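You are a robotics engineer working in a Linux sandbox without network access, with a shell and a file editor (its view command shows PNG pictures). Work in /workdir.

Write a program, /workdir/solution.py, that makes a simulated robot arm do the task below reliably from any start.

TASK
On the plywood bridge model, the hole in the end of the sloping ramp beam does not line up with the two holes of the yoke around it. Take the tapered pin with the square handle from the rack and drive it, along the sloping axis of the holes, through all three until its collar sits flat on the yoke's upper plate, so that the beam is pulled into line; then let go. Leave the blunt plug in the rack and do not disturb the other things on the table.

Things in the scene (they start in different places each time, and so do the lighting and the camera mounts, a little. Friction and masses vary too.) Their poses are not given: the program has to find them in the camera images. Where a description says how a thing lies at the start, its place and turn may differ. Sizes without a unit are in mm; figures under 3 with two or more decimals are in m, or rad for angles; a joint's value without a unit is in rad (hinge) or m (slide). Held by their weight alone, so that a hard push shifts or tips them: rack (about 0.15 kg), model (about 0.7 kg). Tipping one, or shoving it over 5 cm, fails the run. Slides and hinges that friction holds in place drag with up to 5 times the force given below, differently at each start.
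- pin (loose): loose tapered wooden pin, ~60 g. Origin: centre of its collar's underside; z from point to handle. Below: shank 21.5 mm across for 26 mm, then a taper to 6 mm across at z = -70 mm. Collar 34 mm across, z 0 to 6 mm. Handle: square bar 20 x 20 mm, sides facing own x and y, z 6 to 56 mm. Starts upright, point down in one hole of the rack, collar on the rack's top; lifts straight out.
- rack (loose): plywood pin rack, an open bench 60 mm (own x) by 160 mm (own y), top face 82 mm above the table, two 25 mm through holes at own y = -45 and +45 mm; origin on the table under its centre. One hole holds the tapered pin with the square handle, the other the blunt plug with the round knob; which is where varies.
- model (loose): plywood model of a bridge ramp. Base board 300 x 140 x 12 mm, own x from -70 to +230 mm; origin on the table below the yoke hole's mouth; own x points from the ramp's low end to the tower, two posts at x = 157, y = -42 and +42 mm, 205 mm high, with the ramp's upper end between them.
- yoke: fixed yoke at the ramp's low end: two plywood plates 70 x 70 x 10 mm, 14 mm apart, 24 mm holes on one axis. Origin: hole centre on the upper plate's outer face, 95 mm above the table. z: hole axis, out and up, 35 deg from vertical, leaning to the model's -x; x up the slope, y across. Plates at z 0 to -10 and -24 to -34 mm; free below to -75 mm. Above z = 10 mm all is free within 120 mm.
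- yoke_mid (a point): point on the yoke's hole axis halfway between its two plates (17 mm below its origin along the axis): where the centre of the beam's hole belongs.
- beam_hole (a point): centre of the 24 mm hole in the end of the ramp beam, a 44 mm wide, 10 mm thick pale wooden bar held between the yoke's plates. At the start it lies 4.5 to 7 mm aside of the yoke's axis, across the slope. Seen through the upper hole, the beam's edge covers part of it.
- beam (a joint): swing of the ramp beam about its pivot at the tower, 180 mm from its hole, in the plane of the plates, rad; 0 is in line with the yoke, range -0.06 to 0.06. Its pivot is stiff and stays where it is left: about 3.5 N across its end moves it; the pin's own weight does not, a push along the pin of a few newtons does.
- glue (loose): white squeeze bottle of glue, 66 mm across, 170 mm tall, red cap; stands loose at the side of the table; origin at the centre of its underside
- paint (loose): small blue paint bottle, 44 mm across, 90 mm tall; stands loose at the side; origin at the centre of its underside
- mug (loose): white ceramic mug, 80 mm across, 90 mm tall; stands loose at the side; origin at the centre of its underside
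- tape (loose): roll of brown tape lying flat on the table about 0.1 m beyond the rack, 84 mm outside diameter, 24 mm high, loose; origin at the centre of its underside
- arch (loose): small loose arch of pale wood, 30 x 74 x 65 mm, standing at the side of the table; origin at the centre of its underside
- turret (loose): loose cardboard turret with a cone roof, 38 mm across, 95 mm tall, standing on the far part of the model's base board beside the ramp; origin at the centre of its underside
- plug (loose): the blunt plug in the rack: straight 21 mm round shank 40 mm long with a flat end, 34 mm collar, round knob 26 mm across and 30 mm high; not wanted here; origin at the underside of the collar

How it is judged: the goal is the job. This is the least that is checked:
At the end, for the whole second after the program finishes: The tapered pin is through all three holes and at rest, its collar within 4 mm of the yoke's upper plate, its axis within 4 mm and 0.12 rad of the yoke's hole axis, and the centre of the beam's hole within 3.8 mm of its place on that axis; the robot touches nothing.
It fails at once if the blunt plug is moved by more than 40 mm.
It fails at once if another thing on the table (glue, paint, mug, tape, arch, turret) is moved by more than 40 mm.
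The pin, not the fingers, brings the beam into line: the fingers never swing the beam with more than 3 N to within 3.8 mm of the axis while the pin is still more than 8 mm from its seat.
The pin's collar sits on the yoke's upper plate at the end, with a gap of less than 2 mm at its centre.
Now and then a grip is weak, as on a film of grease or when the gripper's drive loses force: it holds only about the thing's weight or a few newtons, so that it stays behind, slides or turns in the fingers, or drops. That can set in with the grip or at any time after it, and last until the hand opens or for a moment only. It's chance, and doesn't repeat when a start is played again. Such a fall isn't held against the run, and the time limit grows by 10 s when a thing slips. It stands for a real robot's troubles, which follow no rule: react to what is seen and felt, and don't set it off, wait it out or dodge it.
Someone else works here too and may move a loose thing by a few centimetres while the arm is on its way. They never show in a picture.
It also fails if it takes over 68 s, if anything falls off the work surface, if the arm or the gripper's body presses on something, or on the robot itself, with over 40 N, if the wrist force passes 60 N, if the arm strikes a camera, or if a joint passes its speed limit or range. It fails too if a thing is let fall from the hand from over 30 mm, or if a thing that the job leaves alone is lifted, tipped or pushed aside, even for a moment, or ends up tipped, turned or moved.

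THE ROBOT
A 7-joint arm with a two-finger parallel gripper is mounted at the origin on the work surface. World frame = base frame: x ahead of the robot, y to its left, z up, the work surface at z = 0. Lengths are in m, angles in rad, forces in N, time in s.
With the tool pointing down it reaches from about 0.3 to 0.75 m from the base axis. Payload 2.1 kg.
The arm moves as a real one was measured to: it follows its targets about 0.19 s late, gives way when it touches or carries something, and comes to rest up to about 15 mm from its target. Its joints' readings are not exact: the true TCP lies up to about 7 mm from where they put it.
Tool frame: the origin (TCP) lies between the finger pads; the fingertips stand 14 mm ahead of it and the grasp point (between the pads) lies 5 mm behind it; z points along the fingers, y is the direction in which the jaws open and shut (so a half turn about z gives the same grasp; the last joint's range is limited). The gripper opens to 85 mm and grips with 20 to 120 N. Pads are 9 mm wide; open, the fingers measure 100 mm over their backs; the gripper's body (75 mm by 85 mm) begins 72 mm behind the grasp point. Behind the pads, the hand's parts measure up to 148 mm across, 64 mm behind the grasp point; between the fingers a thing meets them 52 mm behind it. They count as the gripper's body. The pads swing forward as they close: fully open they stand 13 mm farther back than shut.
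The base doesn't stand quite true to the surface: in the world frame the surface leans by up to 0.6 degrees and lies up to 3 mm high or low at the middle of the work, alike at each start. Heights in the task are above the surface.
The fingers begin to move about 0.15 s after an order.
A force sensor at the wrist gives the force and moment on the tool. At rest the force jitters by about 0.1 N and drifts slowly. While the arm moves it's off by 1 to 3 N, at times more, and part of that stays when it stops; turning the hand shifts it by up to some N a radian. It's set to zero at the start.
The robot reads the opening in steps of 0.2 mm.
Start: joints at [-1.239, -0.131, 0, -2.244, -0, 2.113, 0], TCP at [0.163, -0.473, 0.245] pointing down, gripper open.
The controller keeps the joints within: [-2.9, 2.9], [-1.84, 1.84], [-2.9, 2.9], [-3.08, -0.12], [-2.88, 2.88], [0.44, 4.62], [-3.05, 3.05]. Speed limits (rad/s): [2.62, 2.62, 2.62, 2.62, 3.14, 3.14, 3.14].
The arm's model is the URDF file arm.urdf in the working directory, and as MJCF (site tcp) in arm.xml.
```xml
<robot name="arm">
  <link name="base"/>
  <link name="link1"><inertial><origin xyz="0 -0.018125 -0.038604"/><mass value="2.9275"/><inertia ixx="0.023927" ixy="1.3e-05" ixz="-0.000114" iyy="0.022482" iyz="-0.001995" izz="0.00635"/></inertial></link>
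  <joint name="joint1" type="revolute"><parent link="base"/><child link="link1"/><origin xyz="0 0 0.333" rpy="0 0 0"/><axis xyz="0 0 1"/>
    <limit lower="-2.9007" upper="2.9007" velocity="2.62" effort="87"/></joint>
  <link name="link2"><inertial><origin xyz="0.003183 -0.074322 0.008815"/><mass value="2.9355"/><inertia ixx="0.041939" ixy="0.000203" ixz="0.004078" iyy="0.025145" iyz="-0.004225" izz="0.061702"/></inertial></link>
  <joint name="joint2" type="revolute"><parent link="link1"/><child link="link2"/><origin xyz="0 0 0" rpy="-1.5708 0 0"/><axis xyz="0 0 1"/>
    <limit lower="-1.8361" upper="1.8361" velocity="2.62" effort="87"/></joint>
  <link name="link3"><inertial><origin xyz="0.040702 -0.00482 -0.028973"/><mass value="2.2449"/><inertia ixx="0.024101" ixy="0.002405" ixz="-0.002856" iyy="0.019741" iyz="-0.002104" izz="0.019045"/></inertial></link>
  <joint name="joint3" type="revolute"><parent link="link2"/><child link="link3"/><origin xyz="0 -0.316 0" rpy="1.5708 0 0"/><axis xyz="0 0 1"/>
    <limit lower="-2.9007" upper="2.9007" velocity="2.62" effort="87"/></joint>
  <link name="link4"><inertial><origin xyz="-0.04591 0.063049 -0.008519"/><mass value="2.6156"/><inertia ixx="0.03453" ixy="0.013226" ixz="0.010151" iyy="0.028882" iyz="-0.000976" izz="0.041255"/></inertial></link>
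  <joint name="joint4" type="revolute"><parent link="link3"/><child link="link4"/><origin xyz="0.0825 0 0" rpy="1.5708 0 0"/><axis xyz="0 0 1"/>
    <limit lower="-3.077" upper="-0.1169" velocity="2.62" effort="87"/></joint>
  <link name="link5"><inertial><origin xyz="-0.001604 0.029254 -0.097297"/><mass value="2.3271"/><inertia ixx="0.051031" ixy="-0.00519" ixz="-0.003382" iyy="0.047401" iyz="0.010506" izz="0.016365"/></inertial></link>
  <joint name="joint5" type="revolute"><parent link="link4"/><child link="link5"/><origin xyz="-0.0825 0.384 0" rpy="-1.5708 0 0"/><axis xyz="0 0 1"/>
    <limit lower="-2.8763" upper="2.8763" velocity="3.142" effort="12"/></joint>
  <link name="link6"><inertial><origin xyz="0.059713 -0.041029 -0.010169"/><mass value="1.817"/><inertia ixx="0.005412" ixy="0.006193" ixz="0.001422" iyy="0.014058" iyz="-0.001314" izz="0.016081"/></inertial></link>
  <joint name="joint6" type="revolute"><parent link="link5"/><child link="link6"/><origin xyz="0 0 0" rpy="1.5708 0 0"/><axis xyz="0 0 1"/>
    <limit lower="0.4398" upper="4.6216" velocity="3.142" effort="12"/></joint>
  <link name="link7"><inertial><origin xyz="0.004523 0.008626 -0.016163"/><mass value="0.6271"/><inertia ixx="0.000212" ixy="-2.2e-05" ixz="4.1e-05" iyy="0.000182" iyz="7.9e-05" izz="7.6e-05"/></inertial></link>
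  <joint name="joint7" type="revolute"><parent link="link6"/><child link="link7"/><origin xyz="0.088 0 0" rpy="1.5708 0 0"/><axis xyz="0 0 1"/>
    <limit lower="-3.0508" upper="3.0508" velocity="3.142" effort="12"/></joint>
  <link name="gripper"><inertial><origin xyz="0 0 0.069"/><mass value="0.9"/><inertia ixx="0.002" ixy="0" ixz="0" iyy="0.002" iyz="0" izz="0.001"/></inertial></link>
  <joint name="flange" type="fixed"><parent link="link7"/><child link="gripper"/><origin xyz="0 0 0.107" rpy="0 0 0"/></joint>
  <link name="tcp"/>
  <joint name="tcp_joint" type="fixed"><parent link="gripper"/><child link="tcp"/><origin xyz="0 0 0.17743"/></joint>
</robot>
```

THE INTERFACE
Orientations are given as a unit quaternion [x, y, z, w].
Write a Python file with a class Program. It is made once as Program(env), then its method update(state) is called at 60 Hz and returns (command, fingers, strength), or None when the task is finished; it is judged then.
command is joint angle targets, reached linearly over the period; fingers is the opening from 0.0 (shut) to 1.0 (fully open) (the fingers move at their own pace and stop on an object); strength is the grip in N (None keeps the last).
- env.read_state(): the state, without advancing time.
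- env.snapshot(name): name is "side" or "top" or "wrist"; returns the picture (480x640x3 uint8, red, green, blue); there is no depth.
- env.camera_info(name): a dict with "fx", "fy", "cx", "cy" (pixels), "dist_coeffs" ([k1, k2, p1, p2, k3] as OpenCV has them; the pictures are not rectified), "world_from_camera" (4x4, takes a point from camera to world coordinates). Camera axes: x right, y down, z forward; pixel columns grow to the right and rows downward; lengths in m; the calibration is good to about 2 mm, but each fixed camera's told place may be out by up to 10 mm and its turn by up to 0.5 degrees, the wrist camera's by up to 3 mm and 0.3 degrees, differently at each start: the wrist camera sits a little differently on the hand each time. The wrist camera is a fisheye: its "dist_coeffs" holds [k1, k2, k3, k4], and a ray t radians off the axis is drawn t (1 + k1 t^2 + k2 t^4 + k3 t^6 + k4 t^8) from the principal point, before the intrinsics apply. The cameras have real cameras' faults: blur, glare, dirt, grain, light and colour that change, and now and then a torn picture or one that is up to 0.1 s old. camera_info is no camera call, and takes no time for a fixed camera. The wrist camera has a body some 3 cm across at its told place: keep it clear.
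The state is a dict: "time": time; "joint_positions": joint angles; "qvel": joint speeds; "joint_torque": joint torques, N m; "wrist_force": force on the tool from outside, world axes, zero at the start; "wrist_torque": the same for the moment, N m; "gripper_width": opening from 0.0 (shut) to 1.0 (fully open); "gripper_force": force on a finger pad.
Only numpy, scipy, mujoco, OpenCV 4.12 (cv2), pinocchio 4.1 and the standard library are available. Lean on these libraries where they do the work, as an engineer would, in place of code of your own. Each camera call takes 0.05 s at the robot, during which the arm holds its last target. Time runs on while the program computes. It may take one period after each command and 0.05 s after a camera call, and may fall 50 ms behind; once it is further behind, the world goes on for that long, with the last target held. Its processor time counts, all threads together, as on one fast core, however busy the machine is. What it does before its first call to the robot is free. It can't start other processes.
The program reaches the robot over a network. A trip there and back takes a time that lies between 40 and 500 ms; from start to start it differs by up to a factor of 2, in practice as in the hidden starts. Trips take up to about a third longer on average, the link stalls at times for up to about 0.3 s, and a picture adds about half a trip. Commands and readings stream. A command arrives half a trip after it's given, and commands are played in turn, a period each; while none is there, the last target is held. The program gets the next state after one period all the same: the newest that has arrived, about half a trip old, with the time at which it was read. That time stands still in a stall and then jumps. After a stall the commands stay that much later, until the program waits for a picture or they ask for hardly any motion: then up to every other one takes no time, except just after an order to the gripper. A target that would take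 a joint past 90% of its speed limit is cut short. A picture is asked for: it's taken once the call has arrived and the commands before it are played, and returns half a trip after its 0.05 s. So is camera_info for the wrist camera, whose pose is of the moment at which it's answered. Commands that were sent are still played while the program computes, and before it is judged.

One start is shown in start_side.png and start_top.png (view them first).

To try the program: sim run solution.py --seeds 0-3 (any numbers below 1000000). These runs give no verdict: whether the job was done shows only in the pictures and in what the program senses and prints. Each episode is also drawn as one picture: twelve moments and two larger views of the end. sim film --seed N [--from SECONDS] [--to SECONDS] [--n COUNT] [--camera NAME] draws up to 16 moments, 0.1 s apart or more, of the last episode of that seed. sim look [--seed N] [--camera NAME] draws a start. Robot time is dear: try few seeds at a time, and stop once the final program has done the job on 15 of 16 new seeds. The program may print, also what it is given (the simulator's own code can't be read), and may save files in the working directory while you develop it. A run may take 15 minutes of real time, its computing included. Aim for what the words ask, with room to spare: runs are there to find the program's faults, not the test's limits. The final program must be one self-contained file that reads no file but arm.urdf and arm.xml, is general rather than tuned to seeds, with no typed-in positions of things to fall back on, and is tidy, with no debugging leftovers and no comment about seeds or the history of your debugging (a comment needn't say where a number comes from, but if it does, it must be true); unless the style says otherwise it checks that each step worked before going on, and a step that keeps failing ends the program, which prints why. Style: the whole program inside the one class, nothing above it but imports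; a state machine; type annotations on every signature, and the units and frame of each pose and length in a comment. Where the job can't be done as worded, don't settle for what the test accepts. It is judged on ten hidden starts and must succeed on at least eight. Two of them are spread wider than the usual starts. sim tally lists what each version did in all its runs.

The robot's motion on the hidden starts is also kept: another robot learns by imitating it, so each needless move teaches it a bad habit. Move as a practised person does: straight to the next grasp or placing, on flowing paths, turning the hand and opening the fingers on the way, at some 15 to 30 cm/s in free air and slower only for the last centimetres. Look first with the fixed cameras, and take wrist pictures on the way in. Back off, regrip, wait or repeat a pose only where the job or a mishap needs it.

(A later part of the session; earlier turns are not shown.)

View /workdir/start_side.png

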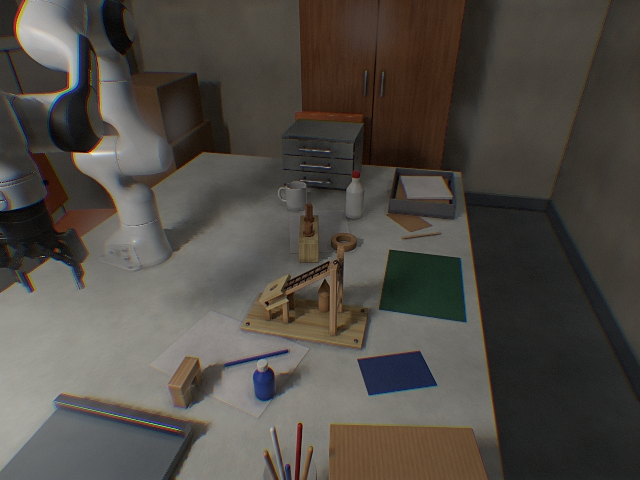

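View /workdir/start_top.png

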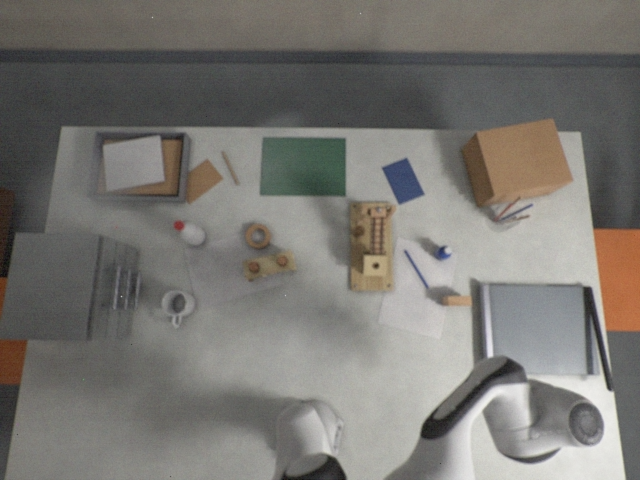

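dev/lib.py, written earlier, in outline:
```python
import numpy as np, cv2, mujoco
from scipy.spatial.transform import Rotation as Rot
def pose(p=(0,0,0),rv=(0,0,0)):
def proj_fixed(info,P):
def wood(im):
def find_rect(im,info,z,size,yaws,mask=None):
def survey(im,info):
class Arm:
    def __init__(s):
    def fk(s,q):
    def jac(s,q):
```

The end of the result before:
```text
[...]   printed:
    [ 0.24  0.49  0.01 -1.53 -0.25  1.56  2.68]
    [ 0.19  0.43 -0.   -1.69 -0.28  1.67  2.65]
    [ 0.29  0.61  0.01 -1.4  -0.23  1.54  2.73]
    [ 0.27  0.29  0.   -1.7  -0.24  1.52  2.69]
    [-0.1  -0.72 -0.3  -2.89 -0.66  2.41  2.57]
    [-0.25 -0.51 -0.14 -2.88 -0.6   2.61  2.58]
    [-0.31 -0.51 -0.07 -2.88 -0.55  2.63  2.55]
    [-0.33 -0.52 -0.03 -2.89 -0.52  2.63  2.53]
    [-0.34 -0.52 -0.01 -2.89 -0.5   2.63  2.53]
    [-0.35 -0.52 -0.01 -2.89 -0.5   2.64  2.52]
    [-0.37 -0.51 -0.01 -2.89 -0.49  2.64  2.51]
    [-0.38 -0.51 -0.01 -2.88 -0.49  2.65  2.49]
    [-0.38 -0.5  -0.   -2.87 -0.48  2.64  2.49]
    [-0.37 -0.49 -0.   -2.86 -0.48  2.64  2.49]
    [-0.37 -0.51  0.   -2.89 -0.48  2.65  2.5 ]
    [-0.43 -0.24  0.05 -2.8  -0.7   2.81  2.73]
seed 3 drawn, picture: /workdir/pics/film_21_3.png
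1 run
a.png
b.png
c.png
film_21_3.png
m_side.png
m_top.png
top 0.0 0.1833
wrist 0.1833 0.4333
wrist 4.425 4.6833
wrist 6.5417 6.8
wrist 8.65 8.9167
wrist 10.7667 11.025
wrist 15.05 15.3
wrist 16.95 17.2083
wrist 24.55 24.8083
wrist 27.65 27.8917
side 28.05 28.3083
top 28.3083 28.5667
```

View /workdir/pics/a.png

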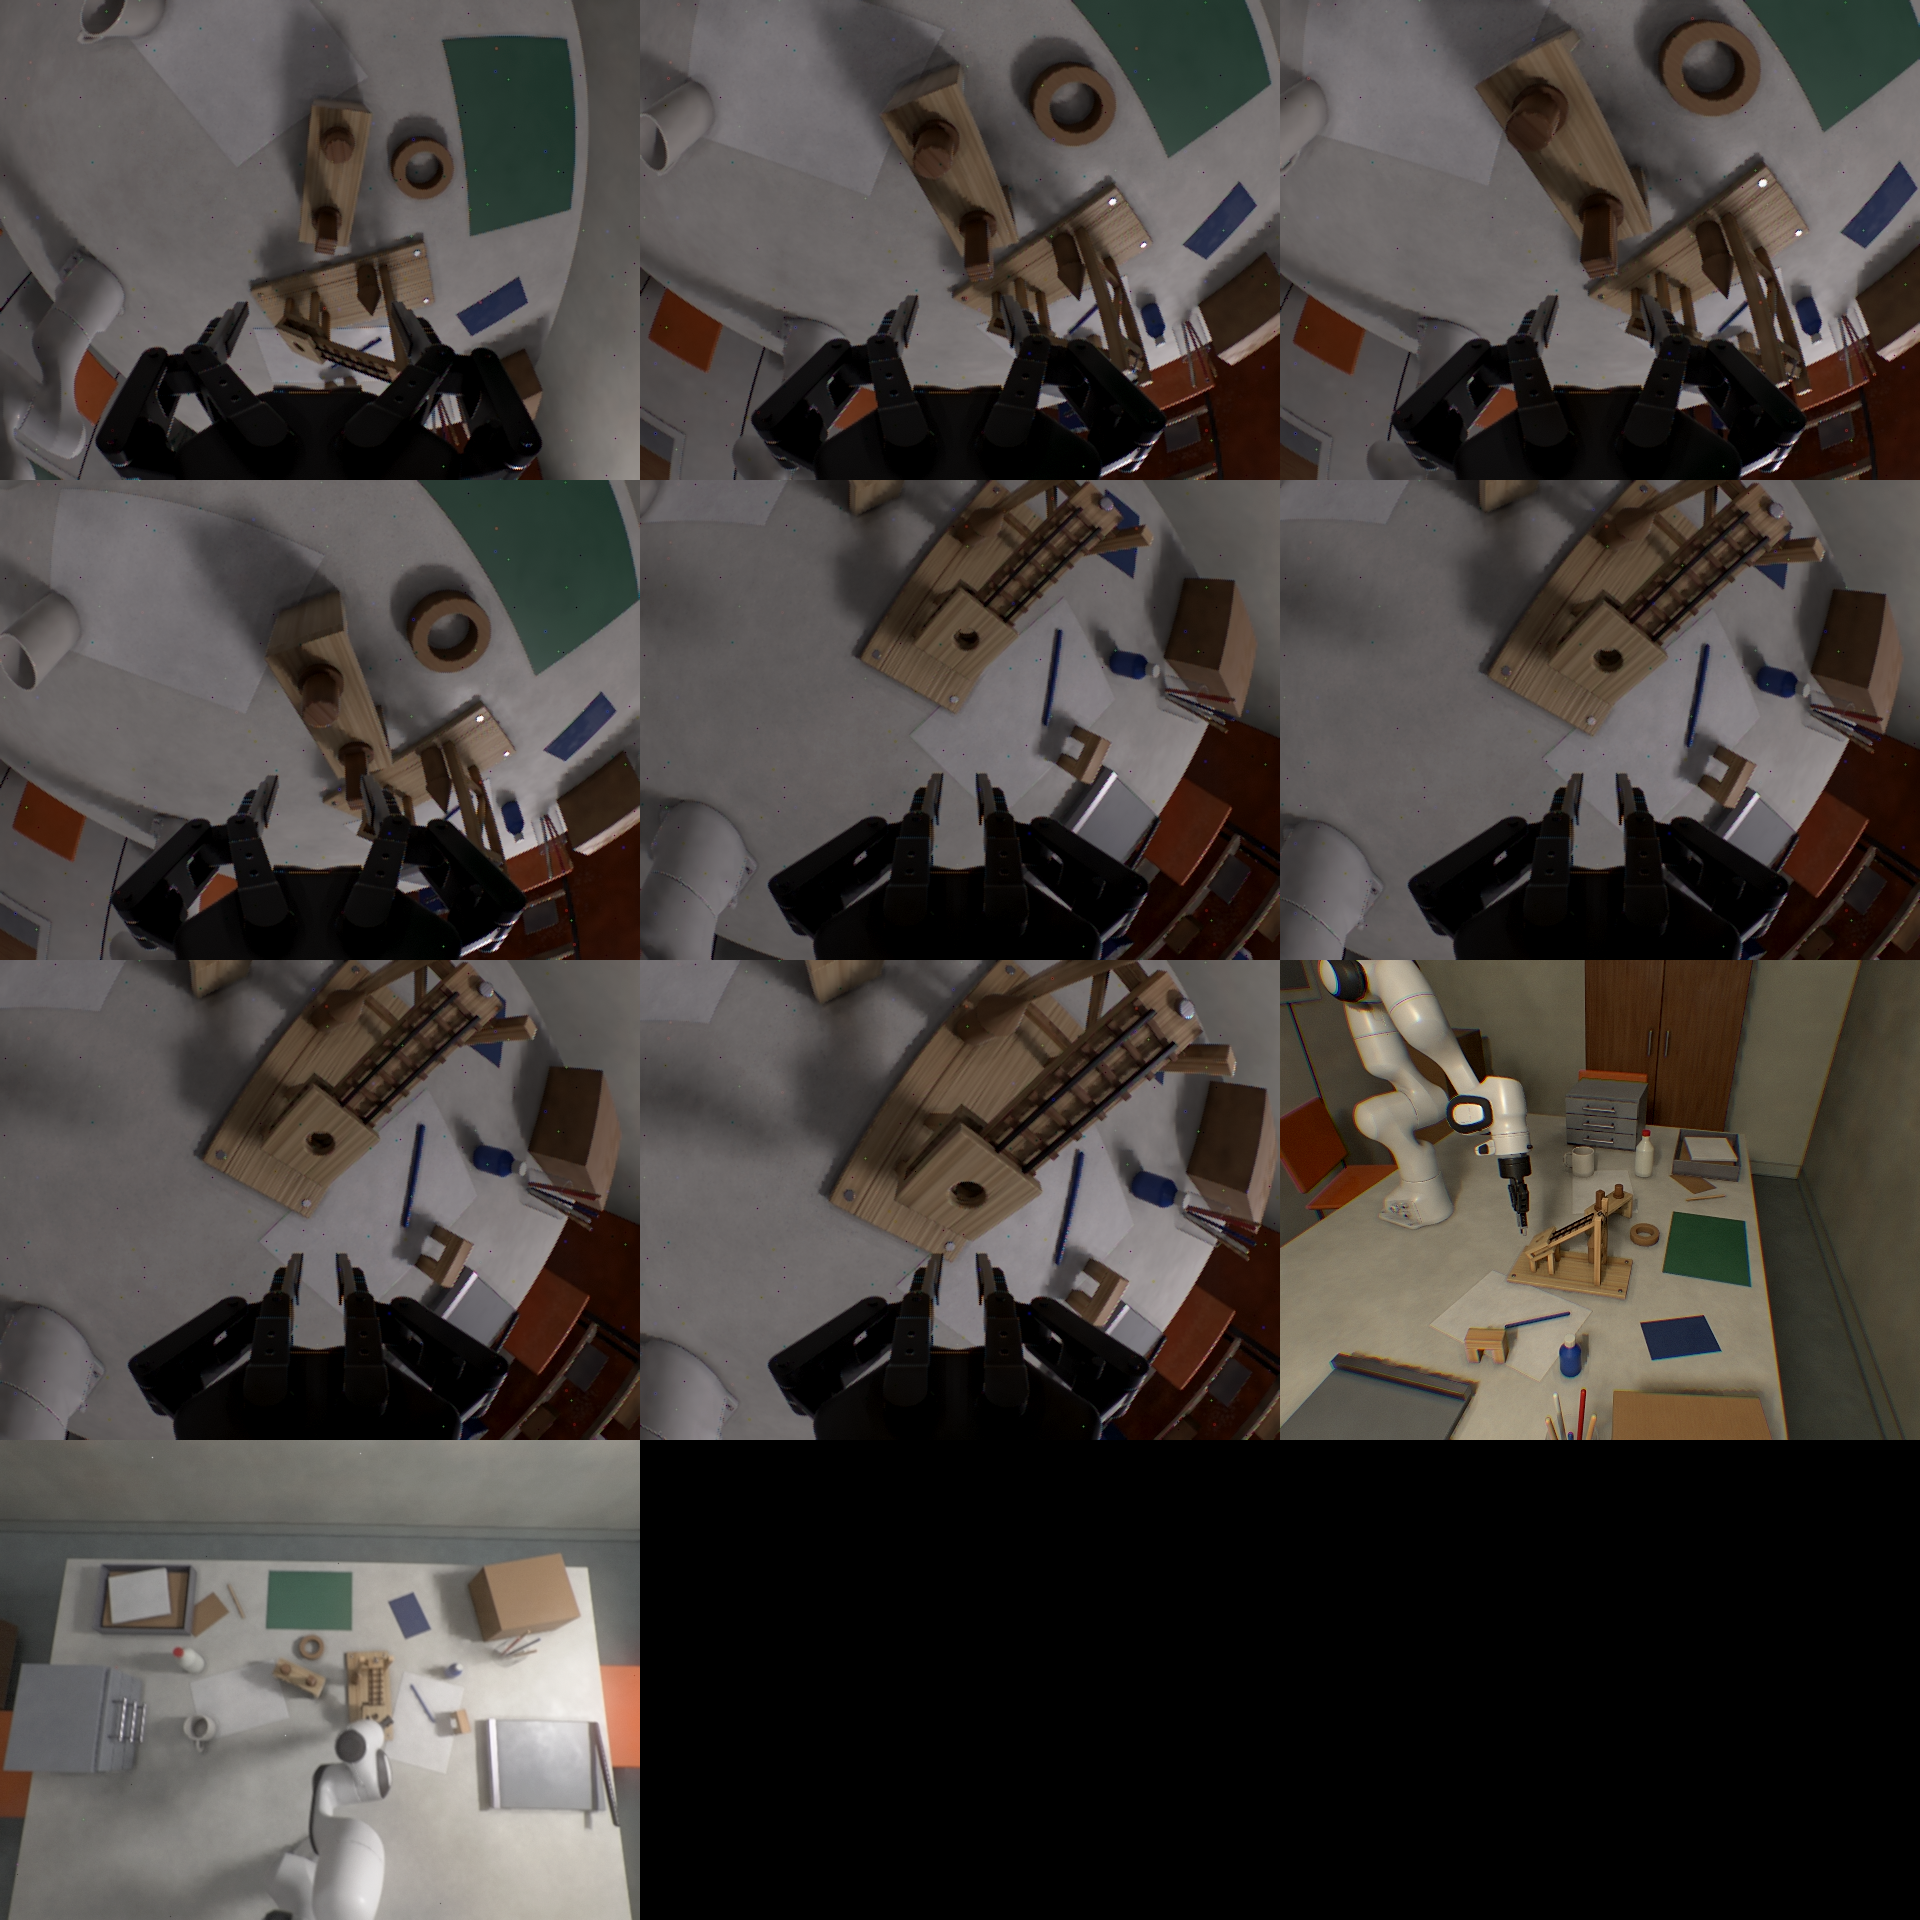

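```bash
cd /workdir; cat > dev/v2.py <<'E'
import sys;sys.path.insert(0,'/workdir/dev')
from lib import *
import pickle,glob
np.set_printoptions(precision=1,suppress=True,linewidth=170)
log,pics=pickle.load(open(sorted(glob.glob('dev/d1/*.pkl'))[-1],'rb'))
def z(i,x,y,w,f): return cv2.resize((np.clip(pics[i][1][y:y+w,x:x+w,::-1]/170.,0,1)**0.7*255).astype(np.uint8),None,fx=f,fy=f,interpolation=cv2.INTER_CUBIC)
cv2.imwrite('pics/a.png',np.hstack([z(4,150,10,300,3),z(9,200,10,300,3)]))
arm=Arm()
t=np.array([l[0]['time'] for l in log]);q=np.array([l[0]['joint_positions'] for l in log]);c=np.array([l[1] for l in log])
for i in range(0,len(log),12):
    A=arm.fk(q[i]);B=arm.fk(c[i]);print('%.2f'%t[i],(c[i]-q[i])*1e3,(B-A)[:3,3]*1e3,log[i][0]['wrist_force'],'%.3f'%log[i][0]['gripper_width'])
E
python dev/v2.py
```

View /workdir/pics/a.png

```text
0.00 [ 0.  0.  0.  0. -0. -0.  0.] [0. 0. 0.] [0. 0. 0.] 1.001
0.97 [ 4.9  1.1  0.2  1.5 -1.  -1.1  7.5] [2.3 0.6 0.1] [ 0.1 -0.1  0.1] 1.001
1.17 [31.2  6.6  1.1  9.6 -6.6 -7.2 48.1] [14.4  3.8  0.5] [ 0.1  0.4 -0.2] 1.001
1.37 [ 86.4  19.    3.1  27.9 -19.2 -20.7 136.3] [39.5 11.4  1.5] [-0.9 -0.5  0.6] 1.001
1.57 [150.9  38.1   5.5  57.4 -39.6 -42.7 239.9] [67.3 22.5  3.6] [-1.  -1.1  0.2] 1.001
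1.77 [213.4  59.5   5.1  91.3 -63.7 -71.  340. ] [89.9 39.1  6. ] [-0.6 -0.7  0.6] 1.001
1.96 [272.1  76.    4.4 114.8 -78.8 -89.4 430.8] [107.5  63.9   6.9] [ 0.4 -1.9 -0.2] 1.001
2.17 [305.   84.5   2.8 126.6 -86.6 -98.9 481.6] [108.4  89.4   7.4] [-1.  -0.3 -0.4] 1.001
2.37 [ 322.6   88.2    1.1  132.7  -90.7 -104.3  508.9] [ 98.  112.6   8.1] [0.8 0.4 0.1] 1.001
2.57 [ 317.9   86.5   -0.7  131.5  -90.  -104.3  502. ] [ 77.3 125.8   8.8] [-0.7 -0.9 -0.6] 1.001
2.77 [291.3  80.3  -2.3 123.8 -84.3 -98.7 461.6] [ 52.4 124.9   9.1] [ 1.  -0.9 -0.7] 1.001
2.97 [245.7  70.5  -3.6 110.4 -74.3 -88.1 392.2] [ 30.1 109.7   9. ] [ 1.3 -0.8 -1.2] 1.001
3.17 [186.7  58.1  -4.1  92.9 -61.4 -74.  302.2] [14.8 84.   8.4] [ 0.1  1.2 -0.7] 1.001
3.36 [126.3  45.4  -3.8  74.7 -48.  -59.3 210.1] [ 7.4 55.5  7.5] [ 0.  -0.6 -0.9] 1.001
3.57 [ 63.   31.4  -3.4  54.5 -33.7 -43.6 112.1] [ 5.  24.6  6.4] [-1.   1.   0.4] 1.001
3.77 [ 22.5  21.3  -3.3  40.  -23.9 -32.8  46.8] [4.7 4.6 5.6] [0.3 0.7 0.3] 1.001
3.97 [  9.2  16.4  -3.3  33.  -19.9 -28.3  21.4] [ 4.3 -1.9  5.3] [-0.1  0.4 -0.2] 1.001
4.17 [  9.   15.   -3.3  30.8 -19.  -27.2  17.8] [ 3.9 -1.8  5.1] [-0.1 -0.  -0.1] 1.001
4.37 [  9.   14.9  -3.3  30.4 -19.  -26.8  17.3] [ 3.8 -1.8  5. ] [-0.1 -0.1 -0.2] 1.001
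4.97 [  9.7  22.9  -4.4  37.4 -17.4 -32.7  29.1] [ 4.  -1.8  3.2] [-0.1 -0.  -0.1] 1.001
5.17 [ 15.8  85.7 -13.1  92.1  -5.9 -78.7 121.4] [  5.2  -2.  -11. ] [-0.3 -0.4 -0.4] 0.930
5.38 [  26.2  181.1  -27.9  175.2   14.  -141.3  246.3] [  6.8  -0.9 -33.2] [ 0.  -0.2  0.3] 0.603
5.57 [  33.7  219.5  -36.7  212.3   30.9 -161.1  277.7] [  6.9   3.2 -41.8] [ 0.4 -0.2  0.7] 0.600
5.78 [  28.5  146.2  -28.6  157.9   31.3 -112.9  165.3] [  6.2   6.9 -22.8] [ 0.7 -0.7 -0.3] 0.600
5.97 [ 20.8  56.9 -19.1  86.5  21.5 -62.7  56.9] [ 5.1  6.6 -0.1] [ 0.3  0.5 -0.7] 0.600
6.17 [ 17.   15.2 -15.7  45.8  18.2 -39.2  17.2] [2.3 5.4 8.2] [ 0.  -0.4 -0.5] 0.600
6.38 [ 16.3  12.5 -15.5  33.1  17.  -29.7  11.9] [0.7 4.7 5. ] [-0.1  0.1 -0.5] 0.600
6.98 [ 16.3  12.5 -15.5  29.7  16.5 -26.9  11. ] [0.2 4.5 3.8] [-0.1  0.1 -0.2] 0.600
7.18 [ 11.2   6.5 -16.7  13.3  14.1 -15.4   8.2] [-1.1  0.1  1.2] [ 0.   0.  -0.3] 0.600
7.32 [ -3.7 -11.3 -20.3 -35.2   7.2  18.6  -0. ] [ -5.7 -12.6  -6.3] [-0.3  0.  -0.3] 0.600
7.58 [-21.3 -33.3 -17.9 -92.   -1.1  58.8  -9.7] [-12.1 -23.6 -14.8] [ 0.2 -0.3 -0.3] 0.600
7.78 [ -28.8  -45.6  -11.6 -110.4   -5.9   78.6  -15.4] [-12.3 -24.6 -15. ] [-0.5 -0.5  0.2] 0.600
7.98 [-14.5 -46.8  -5.4 -79.4  -6.5  52.2 -16.1] [ -8.5 -13.   -2.9] [-0.6 -0.4 -0.1] 0.600
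8.18 [ -0.4 -41.1  -2.5 -47.4  -6.5  27.7 -16.1] [-4.2 -3.3  5.7] [-0.1 -1.2 -0.7] 0.600
8.38 [  1.9 -33.3  -2.4 -34.8  -6.5  21.3 -16.1] [-2.2 -1.8  5.9] [-0.1 -0.4 -0.3] 0.600
8.58 [  1.9 -28.2  -2.4 -31.1  -6.5  20.4 -16.1] [-1.8 -1.8  4.4] [-0.  -0.2 -0.3] 0.600
9.20 [  4.5 -22.7  -1.9 -21.6  -5.3  15.9 -14.2] [-0.3  0.4  4.7] [-0.  -0.2 -0.7] 0.600
9.39 [ 24.8  14.4   1.7  38.6   3.7 -12.    0.8] [ 8.5 17.2  5.2] [-0.1 -0.1 -0.5] 0.600
9.60 [ 56.6  78.1   7.9 141.7  19.1 -59.9  26.6] [21.2 45.1  5.2] [-0.3 -1.  -0.3] 0.600
9.80 [ 64.6 123.2   9.2 203.6  31.7 -98.6  47.4] [22.3 55.   1.2] [-0.7 -0.5  0.3] 0.600
10.00 [ 37.6  98.    3.8 156.4  25.5 -81.1  34.7] [13.9 33.9 -1.3] [-0.1 -0.2 -0.8] 0.600
10.20 [  7.2  48.4  -0.1  82.3  17.2 -48.8  14.7] [ 6.5 10.1  1.1] [-0.3  0.6 -0. ] 0.600
10.39 [ -0.   23.5  -0.1  48.5  15.4 -35.2  10.4] [2.6 4.4 3.5] [-0.  -0.1 -0.5] 0.600
10.58 [  0.1  17.6  -0.1  38.7  15.5 -30.3  10.4] [1.3 4.2 3.4] [ 0.1 -0.1 -0.4] 0.600
11.28 [  0.   17.   -0.2  35.7  15.4 -28.2  10.4] [0.9 4.1 2.6] [-0.1 -0.2 -0.5] 0.600
11.47 [ -2.4 -15.2  -1.2   5.6  14.5 -29.5   6.7] [-4.9 -0.1 11.4] [-0.2 -0.1 -0.4] 0.600
11.68 [  -9.6 -110.7   -4.3  -83.8   11.8  -31.7   -4.2] [-23.2 -12.5  35.8] [-0.1 -0.1 -0.6] 0.600
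11.88 [ -15.5 -212.6   -7.8 -187.5    8.6  -21.3  -17. ] [-45.2 -24.6  55.5] [ 1.4  0.4 -0.9] 0.600
12.08 [ -12.1 -208.1   -7.4 -200.3    6.8   -2.8  -24.5] [-48.6 -22.8  44.3] [ 0.2  0.1 -0.6] 0.600
12.28 [  -3.3 -110.    -5.1 -120.2    6.5    9.1  -21. ] [-29.6 -10.7  16.2] [-0.9 -0.2  1.3] 0.600
12.47 [ -0.6 -43.4  -5.  -57.4   5.   12.9 -17.5] [-13.   -4.9   2. ] [-0.8 -0.8  0.3] 0.600
12.68 [-14.  -62.4 -16.  -74.4 -10.4  45.6 -21.9] [ -5.6 -19.4   5.1] [-0.  -0.1 -0.4] 0.546
12.88 [ -46.4 -151.9  -39.5 -173.3  -48.5  124.1  -32.7] [ -7.7 -56.8  14.8] [ 0.3  0.6 -0.8] 0.237
13.08 [ -83.4 -264.6  -65.2 -305.2  -99.5  215.   -46.5] [-24.7 -97.5  21.1] [ 0.1  0.6 -0.4] 0.235
13.28 [-110.9 -365.8  -88.  -428.1 -139.2  300.2  -50.8] [ -54.4 -115.7   15.5] [-0.1 -1.   0.1] 0.235
13.48 [-127.3 -431.2 -100.2 -505.2 -159.   349.1  -53.1] [ -84.1 -101.    -1.2] [ 2.   0.3 -0.2] 0.235
13.68 [-118.4 -430.7  -92.5 -501.4 -156.4  341.9  -44.1] [-91.3 -53.3 -20.9] [ 0.7 -1.2  0.2] 0.235
13.88 [ -93.5 -365.8  -71.4 -418.4 -132.4  283.1  -32.5] [-72.   -7.2 -29. ] [-0.7 -2.7  0.5] 0.235
14.08 [ -62.4 -257.9  -45.8 -281.8  -92.1  190.6  -26. ] [-42.2  12.8 -21.1] [-2.3 -0.6  0.3] 0.235
14.28 [ -32.4 -141.6  -22.9 -139.7  -50.1   96.4  -22.9] [-17.1  10.3  -6.6] [-0.2  0.1 -0.4] 0.235
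14.47 [-14.7 -62.8 -10.6 -50.8 -25.5  41.1 -21. ] [-3.7  2.5  2.3] [-0.5 -0.2 -0.6] 0.235
14.68 [ -9.8 -26.7  -7.7 -17.3 -18.5  24.  -19.9] [ 0.7 -2.1  3.9] [-0.5 -0.1 -0.3] 0.235
14.88 [ -9.7 -21.1  -7.7 -13.9 -18.3  21.8 -19.4] [ 0.7 -2.8  3.3] [-0.3 -0.2 -0.2] 0.235
15.48 [-10.1 -20.6  -7.4 -13.9 -18.2  21.7 -19.3] [ 0.7 -2.9  3.2] [-0.2 -0.1 -0.3] 0.235
15.68 [-36.   15.7  19.9 -11.4  -8.3  57.6 -17.3] [ 5.5 -3.3 -2.1] [-0.2 -0.3 -0.3] 0.235
15.88 [-98.2 104.8  86.8  -3.9  16.  139.7 -12.2] [ 16.2  -3.3 -17.5] [-0.1 -0.2 -0.2] 0.235
16.08 [-119.   152.9  117.9    8.6   34.6  159.7   -7.8] [ 19.4  -1.1 -27.9] [-0.7  0.1 -0.8] 0.235
16.28 [-64.4  93.   65.5  12.8  33.2  85.9  -7.2] [ 11.9   0.5 -16.8] [ 0.4 -0.5  0.5] 0.235
16.48 [-22.7  26.3  24.   12.9  22.1  26.9  -7.3] [ 7.7 -0.8 -0.3] [ 0.2 -0.2 -1. ] 0.235
16.68 [-14.1   6.8  16.9  12.4  20.4  13.   -7.3] [ 7.3 -1.1  5.1] [-0.  -0.3 -0.5] 0.235
16.88 [-13.7   6.7  16.6  10.9  20.4  12.8  -7.3] [ 6.6 -0.7  4.4] [-0.2 -0.1 -0.5] 0.235
17.48 [-68.2   5.4  82.7   3.9  73.2  26.2 -39.4] [6.4 1.2 4.3] [-0.2 -0.3 -0.1] 0.235
17.68 [-68.8   5.3  82.5   3.1  71.7  26.8 -43.1] [6.1 0.9 4. ] [ 0.  -0.4  0. ] 0.235
17.88 [-27.    5.3  25.5   3.1  31.   20.4 -33.2] [ 4.4 -0.8  2.1] [ 0.1 -0.  -0.5] 0.235
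18.08 [-17.4   5.3  14.7   3.1  25.7  19.6 -31.7] [ 4.5 -0.3  1.8] [ 0.  -0.2 -0.1] 0.235
18.28 [-40.2   2.5  46.9  -0.7  51.8  24.2 -45.1] [4.5 1.7 1.8] [ 0.1 -0.2 -0.2] 0.235
18.47 [-41.5   2.2  48.5  -1.2  52.4  24.4 -45.6] [4.4 1.7 1.8] [-0.1 -0.3 -0.3] 0.235
18.68 [-21.9   2.1  20.   -1.2  28.7  21.8 -33.7] [3.6 0.2 1.3] [ 0.1  0.  -0.3] 0.235
18.88 [-17.4   2.1  14.3  -1.2  25.6  21.5 -32. ] [3.6 0.2 1.1] [ 0.  -0.  -0.2] 0.235
19.07 [-22.2  -3.2  31.8  -5.3  38.7  20.  -31.4] [3.5 4.  1.1] [ 0.1  0.1 -0.4] 0.235
19.27 [-22.4  -3.8  32.7  -5.7  38.9  19.8 -31.3] [3.4 4.2 1.1] [-0.4 -0.3  0.1] 0.235
19.48 [-18.2  -3.8  16.7  -5.7  26.8  19.8 -30.7] [2.1 1.  1.1] [ 0.2 -0.2 -0.3] 0.235
19.68 [-17.2  -3.8  14.   -5.7  25.3  19.8 -30.7] [2.  0.6 1. ] [ 0.1 -0.1  0. ] 0.235
19.88 [-28.9   1.2  16.6  -3.1  29.6  25.7 -43. ] [ 2.3 -2.8  1. ] [ 0.1 -0.2 -0.3] 0.235
20.08 [-29.3   1.8  16.5  -2.8  29.6  26.3 -43.4] [ 2.4 -2.9  1. ] [ 0.   0.2 -0.2] 0.235
20.28 [-18.8   1.4  14.9  -2.8  26.1  23.1 -33.2] [3.2 0.1 0.8] [-0.  -0.3 -0.4] 0.235
20.48 [-16.3   1.   14.5  -2.8  25.6  22.2 -31. ] [3.4 0.8 0.9] [-0.3 -0.1 -0.2] 0.235
20.68 [-27.5   6.1  15.2   0.   28.8  27.7 -42.5] [ 3.5 -2.9  0.9] [-0.1 -0.1 -0.3] 0.235
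20.88 [-28.    6.6  15.1   0.3  28.7  27.6 -42.8] [ 3.5 -3.1  0.9] [ 0.1  0.4 -0.1] 0.235
21.08 [-18.3   4.3  14.6   0.3  26.   22.2 -33.2] [ 4.  -0.3  1.1] [-0.3 -0.2 -0.1] 0.235
21.28 [-16.    3.   14.5   0.3  25.7  20.7 -31.1] [4.2 0.4 1.4] [-0.1 -0.1 -0.2] 0.235
21.48 [-26.5   8.2  14.6   3.3  28.4  26.  -42.2] [ 4.3 -3.4  1.5] [ 0.2 -0.2 -0.4] 0.235
21.68 [-27.1   8.7  14.5   3.7  28.4  26.1 -42.7] [ 4.2 -3.7  1.4] [-0.1  0.1  0. ] 0.235
21.88 [-18.1   6.6  14.3   3.7  26.   20.8 -33.5] [ 4.7 -0.9  1.6] [ 0.3 -0.1 -0.1] 0.235
22.08 [-15.6   5.3  14.3   3.7  25.7  19.2 -31.3] [ 4.9 -0.2  2. ] [ 0.  -0.2 -0.3] 0.235
22.28 [-14.6  10.   18.1  13.5  31.8  13.9 -32.8] [ 7.8 -0.1  4. ] [ 0.1  0.2 -0. ] 0.235
22.48 [-14.5  10.6  18.1  14.6  31.6  13.2 -32.8] [ 8.1 -0.3  4.3] [-0.2 -0.2  0.2] 0.235
22.68 [-14.5  10.6  14.4  13.6  26.4  13.1 -31.7] [ 7.1 -1.4  3.8] [ 0.  -0.2  0.1] 0.235
22.88 [-14.5  10.6  13.7  13.1  25.7  13.1 -31.6] [ 6.8 -1.5  3.6] [-0.  -0.1 -0.1] 0.235
23.08 [-11.7  15.5  15.9  23.1  29.9   7.4 -31.9] [ 9.8 -1.3  5.6] [ 0.1 -0.1 -0.2] 0.235
23.28 [-11.4  16.   15.9  23.7  29.8   6.8 -31.7] [ 9.8 -1.3  5.6] [ 0.2 -0.  -0.4] 0.235
23.48 [-11.4  13.5  13.3  17.2  26.3   6.8 -30.6] [ 7.1 -1.2  3.5] [ 0.2  0.2 -0.2] 0.235
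23.68 [-11.4  11.2  12.9  14.9  25.8   6.8 -30.5] [ 6.3 -1.   3.3] [ 0.2 -0.1 -0.4] 0.235
23.88 [-12.3  -4.7  14.7  -8.6  20.2  14.1 -22.9] [ 0.3  2.2 -0.6] [-0.1  0.1 -0.3] 0.235
24.08 [-12.4  -6.5  14.7 -11.3  19.5  15.  -22. ] [-0.4  2.5 -1. ] [ 0.2  0.2 -0.2] 0.235
24.28 [-12.4  -6.5  12.8  -7.8  19.5  15.  -22. ] [0.9 1.5 0.7] [ 0.2  0.1 -0.2] 0.235
24.48 [-12.4  -6.5  12.5  -6.4  19.5  15.  -22. ] [1.5 1.1 1.4] [ 0.1  0.  -0. ] 0.235
25.08 [-12.6  -5.5  12.7  -6.   18.7  15.6 -21.1] [1.6 1.1 1.2] [-0.1  0.1 -0.1] 0.235
25.28 [-14.7   4.7  14.5  -2.8  10.9  21.6 -12.6] [ 3.1  0.6 -0.3] [-0.1  0.1 -0.3] 0.235
25.48 [-19.7  29.8  18.7   5.4  -8.4  36.6   8.6] [ 6.6 -0.3 -4.3] [ 0.1 -0.3 -0. ] 0.235
25.68 [-27.2  64.8  23.9  18.2 -39.   56.9  42. ] [11.9 -2.  -9.6] [-0.1 -0.4  0.3] 0.235
25.88 [-31.5  96.   27.5  34.1 -75.9  67.9  82.7] [ 16.9  -3.5 -13.7] [-0.  -0.2  0.5] 0.235
26.07 [-32.8 116.7  29.8  48.7 -92.3  70.9 102.6] [ 21.   -3.1 -16.3] [-0.6  0.  -0.5] 0.235
26.28 [-31.9 115.   28.6  51.  -88.3  66.3  98.7] [ 20.8  -1.7 -16.8] [ 0.2  0.2 -0.1] 0.235
26.48 [-29.   97.   25.4  45.4 -75.9  56.2  84.6] [ 18.3  -0.7 -14.3] [ 0.3 -0.3 -0.3] 0.235
26.68 [-24.2  67.7  20.9  35.5 -57.4  41.   63.5] [14.7 -0.9 -8.8] [ 0.1 -0.  -0.3] 0.235
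26.88 [-19.3  37.5  16.4  24.6 -39.1  26.   42.6] [11.  -1.6 -2.5] [ 0.4 -0.  -0.2] 0.235
27.07 [-16.5  18.8  13.8  17.2 -29.   17.7  30.9] [ 8.8 -2.1  1.3] [-0.1 -0.3 -0.3] 0.235
27.28 [-15.7  12.4  13.1  13.8 -26.6  15.6  27.8] [ 7.8 -2.1  2.4] [-0.  -0.1 -0.3] 0.235
27.48 [-15.6  12.2  13.   13.2 -26.4  15.6  27.7] [ 7.6 -2.   2.3] [ 0.  -0.2 -0.1] 0.235
```

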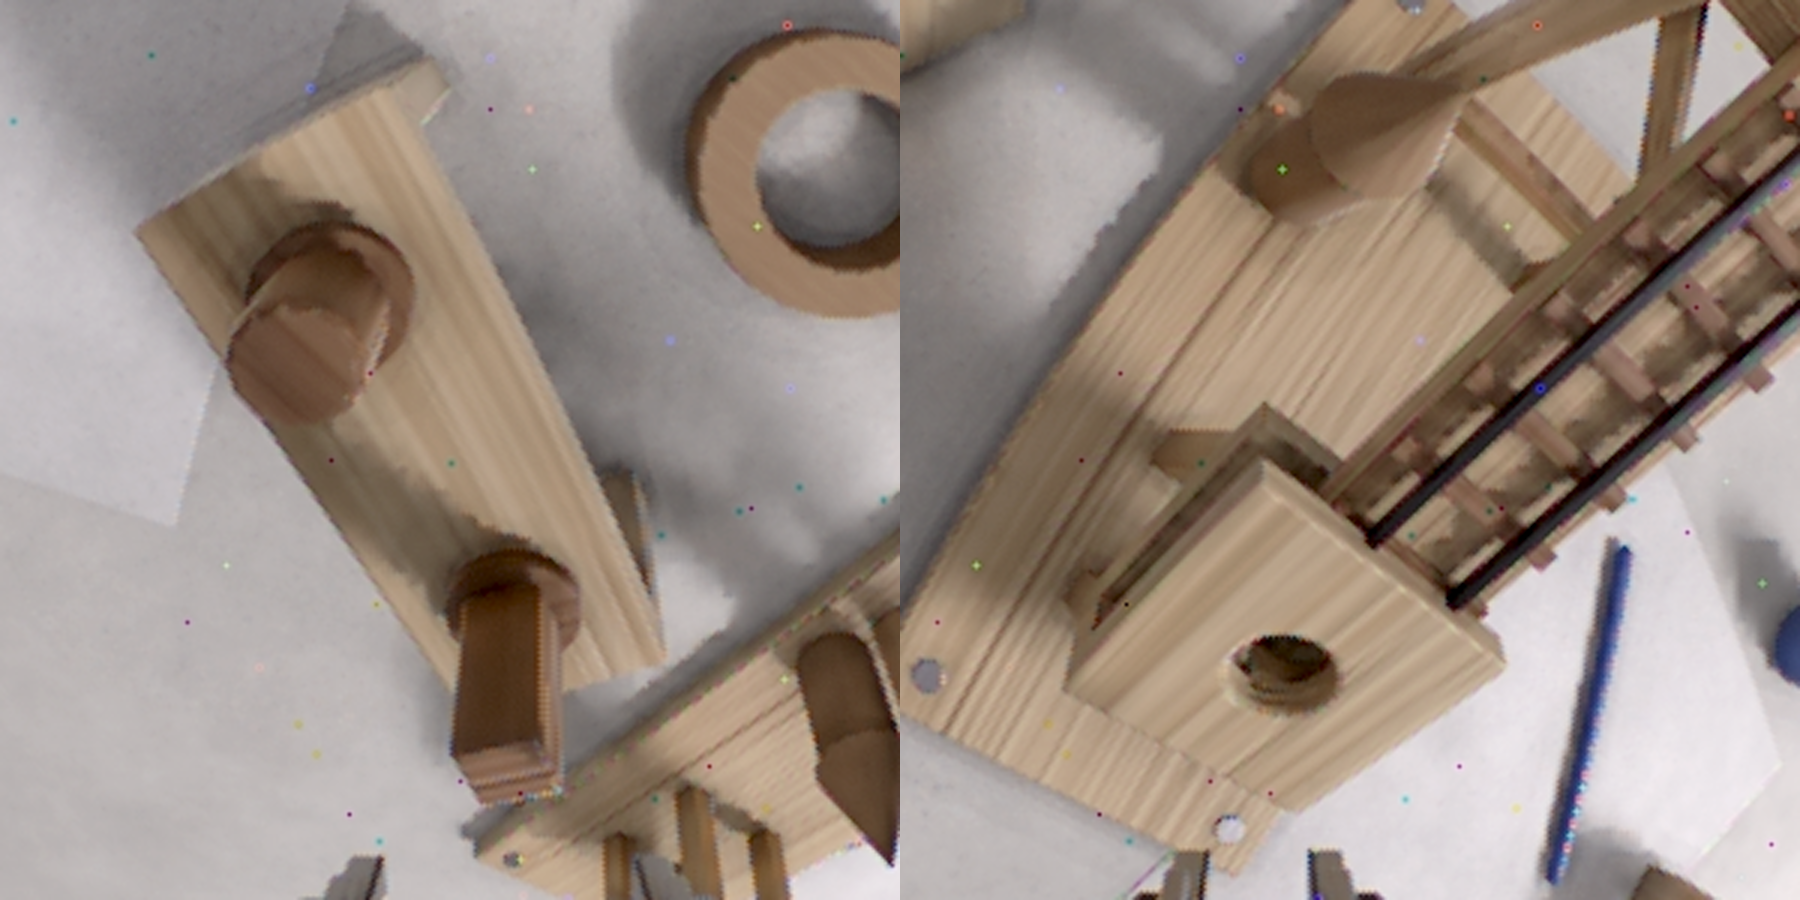

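```bash
cd /workdir; cat > dev/sysid.py <<'E'
import sys;sys.path.insert(0,'/workdir/dev')
from lib import *
import pickle,glob
np.set_printoptions(precision=3,suppress=True,linewidth=170)
log,pics=pickle.load(open(sorted(glob.glob('dev/d1/*.pkl'))[-1],'rb'))
arm=Arm();m,d=arm.m,arm.d
t=np.array([l[0]['time'] for l in log]);q=np.array([l[0]['joint_positions'] for l in log]);c=np.array([l[1] for l in log]);v=np.array([l[0]['qvel'] for l in log]);tau=np.array([l[0]['joint_torque'] for l in log])
print(np.unique(np.round(np.diff(t),3),return_counts=True))
N=len(t);g=np.zeros((N,7));Js=np.zeros((N,6,7));Ms=np.zeros((N,7,7))
for i in range(N):
    Js[i]=arm.jac(q[i]);d.qvel[:]=v[i];mujoco.mj_forward(m,d);g[i]=d.qfrc_bias;mujoco.mj_fullM(m,d,Ms[i]) if False else None
for i in range(0,N,60): print('%.1f'%t[i],tau[i]-g[i],v[i])
ok=np.ones(N,bool)
for p in pics: ok[max(0,p[5]-2):p[5]+20]=False
for off in [0,0.107,0.177,0.284]:
  for lag in range(6,20):
    e=np.roll(c,lag,0)-q
    A=[]
    J=Js.copy()
    for i in range(N):
        z=arm.fk(q[i])[:3,2]*-off;J[i,:3]+=np.cross(J[i,3:].T,z).T
    cols=[]
    for j in range(7):
        for x in (e,-v): a=np.zeros((N,7));a[:,j]=x[:,j];cols.append(a)
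    for sl in (slice(0,3),slice(3,6)):
        for x in (e,-v): cols.append(np.einsum('nki,nkj,nj->ni',J[:,sl],J[:,sl],x))
    A=np.stack(cols,-1)[ok].reshape(-1,len(cols));b=(tau-g)[ok].ravel()
    x=np.linalg.lstsq(A,b,rcond=None)[0];r=(A@x-b).std()
    if lag==6 or r<best[0]:best=(r,lag,x)
  print(off,best)
E
python dev/sysid.py
```

```text
(array([0.   , 0.008, 0.017, 0.025, 0.033, 0.05 , 0.1  , 0.417, 0.433, 0.5  , 0.783]), array([  20,  171, 1065,  146,   25,    1,    1,    4,    2,    1,    1]))
0.0 [ 0.079 -0.248  0.086  0.016  0.004 -0.014  0.069] [ 0.     0.001 -0.    -0.001  0.    -0.001 -0.   ]
1.8 [ 2.363  0.047  2.029  1.833 -0.858 -0.601  0.461] [ 0.433  0.064  0.029  0.082 -0.063 -0.046  0.657]
2.8 [ 1.057 -0.199  0.912  1.658 -0.841 -0.53   0.399] [ 0.89   0.195  0.033  0.272 -0.188 -0.203  1.367]
3.8 [-0.198 -0.148 -0.411  1.664 -0.936 -0.541  0.352] [ 0.132  0.04   0.001  0.055 -0.033 -0.039  0.225]
5.2 [ 0.703  0.362  0.029  1.579 -0.844 -0.557  0.435] [ 0.001  0.007  0.     0.009  0.001 -0.019  0.038]
6.2 [ 1.366 -1.855 -0.155  2.136  0.839 -0.575  0.375] [ 0.006  0.062 -0.004  0.106  0.008 -0.066  0.066]
7.6 [ 0.264  0.309 -0.252 -0.508  0.59  -0.185  0.187] [-0.     0.007 -0.039 -0.011 -0.001 -0.002  0.002]
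8.6 [ 0.591 -2.084  0.31  -0.22  -0.339  0.558 -0.37 ] [-0.    -0.013  0.    -0.009 -0.001  0.001  0.   ]
10.0 [ 0.886  0.71   0.707  1.279  0.809 -0.623  0.393] [ 0.191  0.269  0.034  0.431  0.06  -0.188  0.125]
11.5 [ 0.308  0.089  0.253  1.561  0.827 -0.596  0.361] [-0.     0.001 -0.    -0.001  0.001 -0.     0.   ]
12.5 [ 0.348  0.685  0.118 -0.697  0.416 -0.156 -0.383] [-0.005 -0.215 -0.    -0.238 -0.002 -0.    -0.001]
13.5 [-2.022 -3.698 -1.926 -0.284 -1.124  0.565 -0.375] [-0.312 -0.734 -0.257 -0.875 -0.335  0.692 -0.121]
14.5 [-0.269 -0.544 -0.081  1.067 -0.848  0.846 -0.396] [-0.053 -0.289 -0.034 -0.301 -0.074  0.173 -0.008]
15.9 [-0.816  0.282  0.808 -0.267 -0.724  0.841 -0.394] [-0.032  0.005  0.001 -0.026  0.001  0.103 -0.002]
16.9 [-0.468 -0.411  0.936  1.506  0.846  0.769  0.097] [-0.    -0.     0.001  0.004 -0.001  0.002 -0.001]
18.3 [-0.462 -0.088  0.906  0.706  0.845  0.805 -0.39 ] [-0.001  0.002 -0.001 -0.001 -0.    -0.    -0.   ]
19.3 [-0.299 -0.212  1.338  0.173  0.918  0.789 -0.397] [-0.017 -0.002  0.041  0.     0.042 -0.001 -0.007]
20.3 [-0.237 -0.095  1.018  0.195  0.829  0.808 -0.378] [-0.036  0.004  0.001 -0.001  0.006  0.012 -0.032]
21.3 [-0.408 -0.14   0.904  0.496  0.849  0.808 -0.388] [-0.002  0.001  0.002  0.001 -0.     0.001 -0.001]
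22.3 [-0.42  -0.12   0.863  0.776  0.848  0.816 -0.397] [-0.001  0.002  0.    -0.002 -0.     0.001  0.002]
23.3 [-0.233 -0.167  0.965  1.999  0.88   0.722 -0.4  ] [ 0.001  0.003  0.009  0.015  0.016  0.    -0.006]
24.3 [-0.266 -0.42   0.832  0.093  0.642  0.584 -0.252] [-0.001 -0.001  0.006 -0.017 -0.001 -0.001 -0.001]
25.7 [-0.527  0.32   0.889  0.34  -0.186  0.812  0.091] [-0.014  0.053  0.016  0.    -0.001  0.054  0.   ]
26.7 [-0.429 -0.363  0.849  1.524 -0.886  0.799  0.384] [-0.036  0.208  0.033  0.071 -0.136  0.11   0.153]
0 (np.float64(0.34079834883384175), 13, array([ 45.403,   6.525,  49.089,  10.515,  46.888,   7.708,  20.966,   6.224,  35.427,   5.561,  20.607,   2.007,   9.685,   1.136, 205.071,  18.527,  11.847,   2.27 ]))
0.107 (np.float64(0.2770417486445941), 14, array([ 41.859,   5.647,  41.781,   9.107,  52.003,   8.197,  25.505,   7.303,  36.108,   5.009,  22.13 ,   2.011,   8.581,   0.854, 284.599,  24.208,  15.61 ,   2.649]))
0.177 (np.float64(0.24692758678282825), 14, array([ 37.325,   5.198,  30.123,   7.32 ,  55.479,   8.506,  28.776,   7.93 ,  35.797,   4.844,  22.602,   2.493,   8.296,   0.794, 325.924,  29.61 ,  16.318,   2.832]))
0.284 (np.float64(0.27630663499938335), 14, array([ 31.799,   4.596,  13.895,   5.09 ,  60.887,   8.242,  37.174,   9.146,  34.117,   4.372,  21.671,   3.474,   9.159,   0.836, 337.388,  32.529,  13.629,   2.589]))
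```

```bash
cd /workdir; cat > dev/sysid2.py <<'E'
import sys;sys.path.insert(0,'/workdir/dev')
from lib import *
import pickle,glob
from scipy.signal import savgol_filter as sg
np.set_printoptions(precision=2,suppress=True,linewidth=170)
log,pics=pickle.load(open(sorted(glob.glob('dev/d1/*.pkl'))[-1],'rb'))
arm=Arm();m,d=arm.m,arm.d
t=np.array([l[0]['time'] for l in log]);q=np.array([l[0]['joint_positions'] for l in log]);c=np.array([l[1] for l in log]);v=np.array([l[0]['qvel'] for l in log]);tau=np.array([l[0]['joint_torque'] for l in log])
N=len(t);g=np.zeros((N,7));Js=np.zeros((N,6,7));Ma=np.zeros((N,7))
a=sg(v,9,2,deriv=1,delta=1/60,axis=0)
for i in range(N):
    J=arm.jac(q[i]);z=arm.fk(q[i])[:3,2]*-.17743;J[:3]+=np.cross(J[3:].T,z).T;Js[i]=J
    d.qvel[:]=v[i];mujoco.mj_forward(m,d);g[i]=d.qfrc_bias;mujoco.mj_mulM(m,d,Ma[i],a[i].copy())
ok=np.ones(N,bool)
for p in pics: ok[max(0,p[5]-2):p[5]+20]=False
Kq=np.array([40,30,50,25,35,25,10.]);Dq=np.array([4,6,5,5,3,2,1.])
for kx in (400,750):
 K=np.diag(Kq)+np.einsum('nki,k,nkj->nij',Js,np.array([kx]*3+[15]*3),Js)
 D=np.diag(Dq)+np.einsum('nki,k,nkj->nij',Js,np.array([37]*3+[2]*3),Js)
 for lag in range(11,17):
  u=np.einsum('nij,nj->ni',K,np.roll(c,lag,0)-q)-np.einsum('nij,nj->ni',D,v)
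  print(kx,lag,(u-(tau-g))[ok].std(0),(u-(tau-g))[ok].mean(0))
K=np.diag(Kq)+np.einsum('nki,k,nkj->nij',Js,np.array([400]*3+[15]*3),Js)
u=np.einsum('nij,nj->ni',K,np.roll(c,14,0)-q)-np.einsum('nij,nj->ni',D,v)
for name,y in(('meas',tau-g-Ma),('model',u-Ma)):
 for j in range(7):
    s=ok&(abs(v[:,j])>0.008);A=np.c_[np.sign(v[s,j]),v[s,j],np.ones(s.sum())]
    x=np.linalg.lstsq(A,y[s,j],rcond=None)[0];print(name,j,x,(A@x-y[s,j]).std().round(2))
for p in pics[2:]: i=p[5]-1;print(u[i],(tau-g)[i],g[i,[1,3]])
E
python dev/sysid2.py
```

```text
400 11 [2.39 1.27 1.79 1.02 0.43 0.34 0.35] [ 0.08 -0.2  -0.07 -0.16 -0.12  0.07  0.11]
400 12 [1.78 1.   1.3  0.88 0.34 0.28 0.27] [-0.01 -0.19 -0.13 -0.15 -0.1   0.06  0.07]
400 13 [1.18 0.75 0.83 0.75 0.26 0.23 0.18] [-0.1  -0.18 -0.19 -0.13 -0.09  0.05  0.03]
400 14 [0.62 0.52 0.45 0.62 0.19 0.18 0.1 ] [-0.19 -0.16 -0.26 -0.12 -0.08  0.05 -0.01]
400 15 [0.37 0.36 0.46 0.5  0.13 0.15 0.05] [-0.28 -0.15 -0.32 -0.1  -0.06  0.04 -0.04]
400 16 [0.81 0.38 0.85 0.41 0.13 0.13 0.09] [-0.38 -0.14 -0.39 -0.08 -0.05  0.03 -0.08]
750 11 [6.73 2.99 6.03 2.39 0.86 0.64 0.35] [ 0.73 -0.68  0.58  0.17 -0.06  0.06  0.11]
750 12 [5.69 2.6  5.12 2.18 0.73 0.61 0.27] [ 0.57 -0.66  0.45  0.2  -0.05  0.05  0.07]
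750 13 [4.66 2.2  4.21 1.98 0.6  0.58 0.18] [ 0.41 -0.65  0.32  0.22 -0.04  0.05  0.03]
750 14 [3.64 1.81 3.3  1.77 0.47 0.56 0.1 ] [ 0.25 -0.63  0.19  0.25 -0.03  0.05 -0.01]
750 15 [2.62 1.43 2.41 1.57 0.35 0.54 0.05] [ 0.09 -0.62  0.05  0.27 -0.02  0.04 -0.04]
750 16 [1.65 1.07 1.55 1.37 0.24 0.53 0.09] [-0.07 -0.61 -0.09  0.3  -0.02  0.04 -0.08]
meas 0 [0.82 0.24 0.44] 0.19
meas 1 [ 1.06 -0.03 -1.08] 0.26
meas 2 [0.62 0.41 0.35] 0.16
meas 3 [0.84 0.   0.75] 0.07
meas 4 [ 0.85  0.21 -0.01] 0.04
meas 5 [ 0.67 -0.1   0.09] 0.07
meas 6 [0.39 0.01 0.01] 0.01
model 0 [0.73 2.41 0.06] 0.51
model 1 [ 0.99  2.03 -1.26] 0.44
model 2 [ 0.72  3.74 -0.02] 0.49
model 3 [0.73 2.37 0.62] 0.32
model 4 [ 0.78  2.29 -0.02] 0.18
model 5 [0.65 0.89 0.1 ] 0.08
model 6 [ 0.38  0.31 -0.03] 0.05
[ 0.44 -0.13 -0.16  1.68 -0.93 -0.52  0.35] [ 0.74 -0.04  0.11  1.69 -0.89 -0.51  0.4 ] [-36.43  23.09]
[ 1.03 -0.28 -0.47  1.42  0.78 -0.61  0.37] [ 1.38 -0.2  -0.19  1.42  0.84 -0.6   0.41] [-44.68  22.21]
[ 0.31 -2.27  0.09 -0.17 -0.37  0.55 -0.42] [ 0.58 -2.13  0.3  -0.21 -0.33  0.55 -0.37] [-43.73  21.74]
[-0.05  0.02 -0.    1.52  0.76 -0.62  0.33] [ 0.31  0.11  0.26  1.5   0.84 -0.6   0.36] [-47.61  22.22]
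[-0.52 -1.32 -0.4   0.16 -0.91  0.84 -0.43] [-0.46 -1.15 -0.28  0.01 -0.91  0.8  -0.4 ] [-6.37 22.18]
[-0.55 -0.5   0.82  1.59  0.85  0.78  0.06] [-0.48 -0.41  0.92  1.51  0.84  0.77  0.1 ] [-10.66  20.81]
[-0.32 -0.47  0.73  0.06  0.63  0.59 -0.31] [-0.25 -0.38  0.87 -0.02  0.63  0.57 -0.26] [-11.21  20.99]
[-0.49 -0.18  0.76  1.49 -0.88  0.8   0.35] [-0.42 -0.11  0.87  1.42 -0.9   0.78  0.4 ] [-17.27  18.25]
[-0.49 -0.18  0.76  1.49 -0.88  0.8   0.35] [-0.42 -0.11  0.87  1.42 -0.9   0.78  0.4 ] [-17.27  18.25]
[-0.49 -0.18  0.76  1.49 -0.88  0.8   0.35] [-0.42 -0.11  0.87  1.42 -0.9   0.78  0.4 ] [-17.27  18.25]
```

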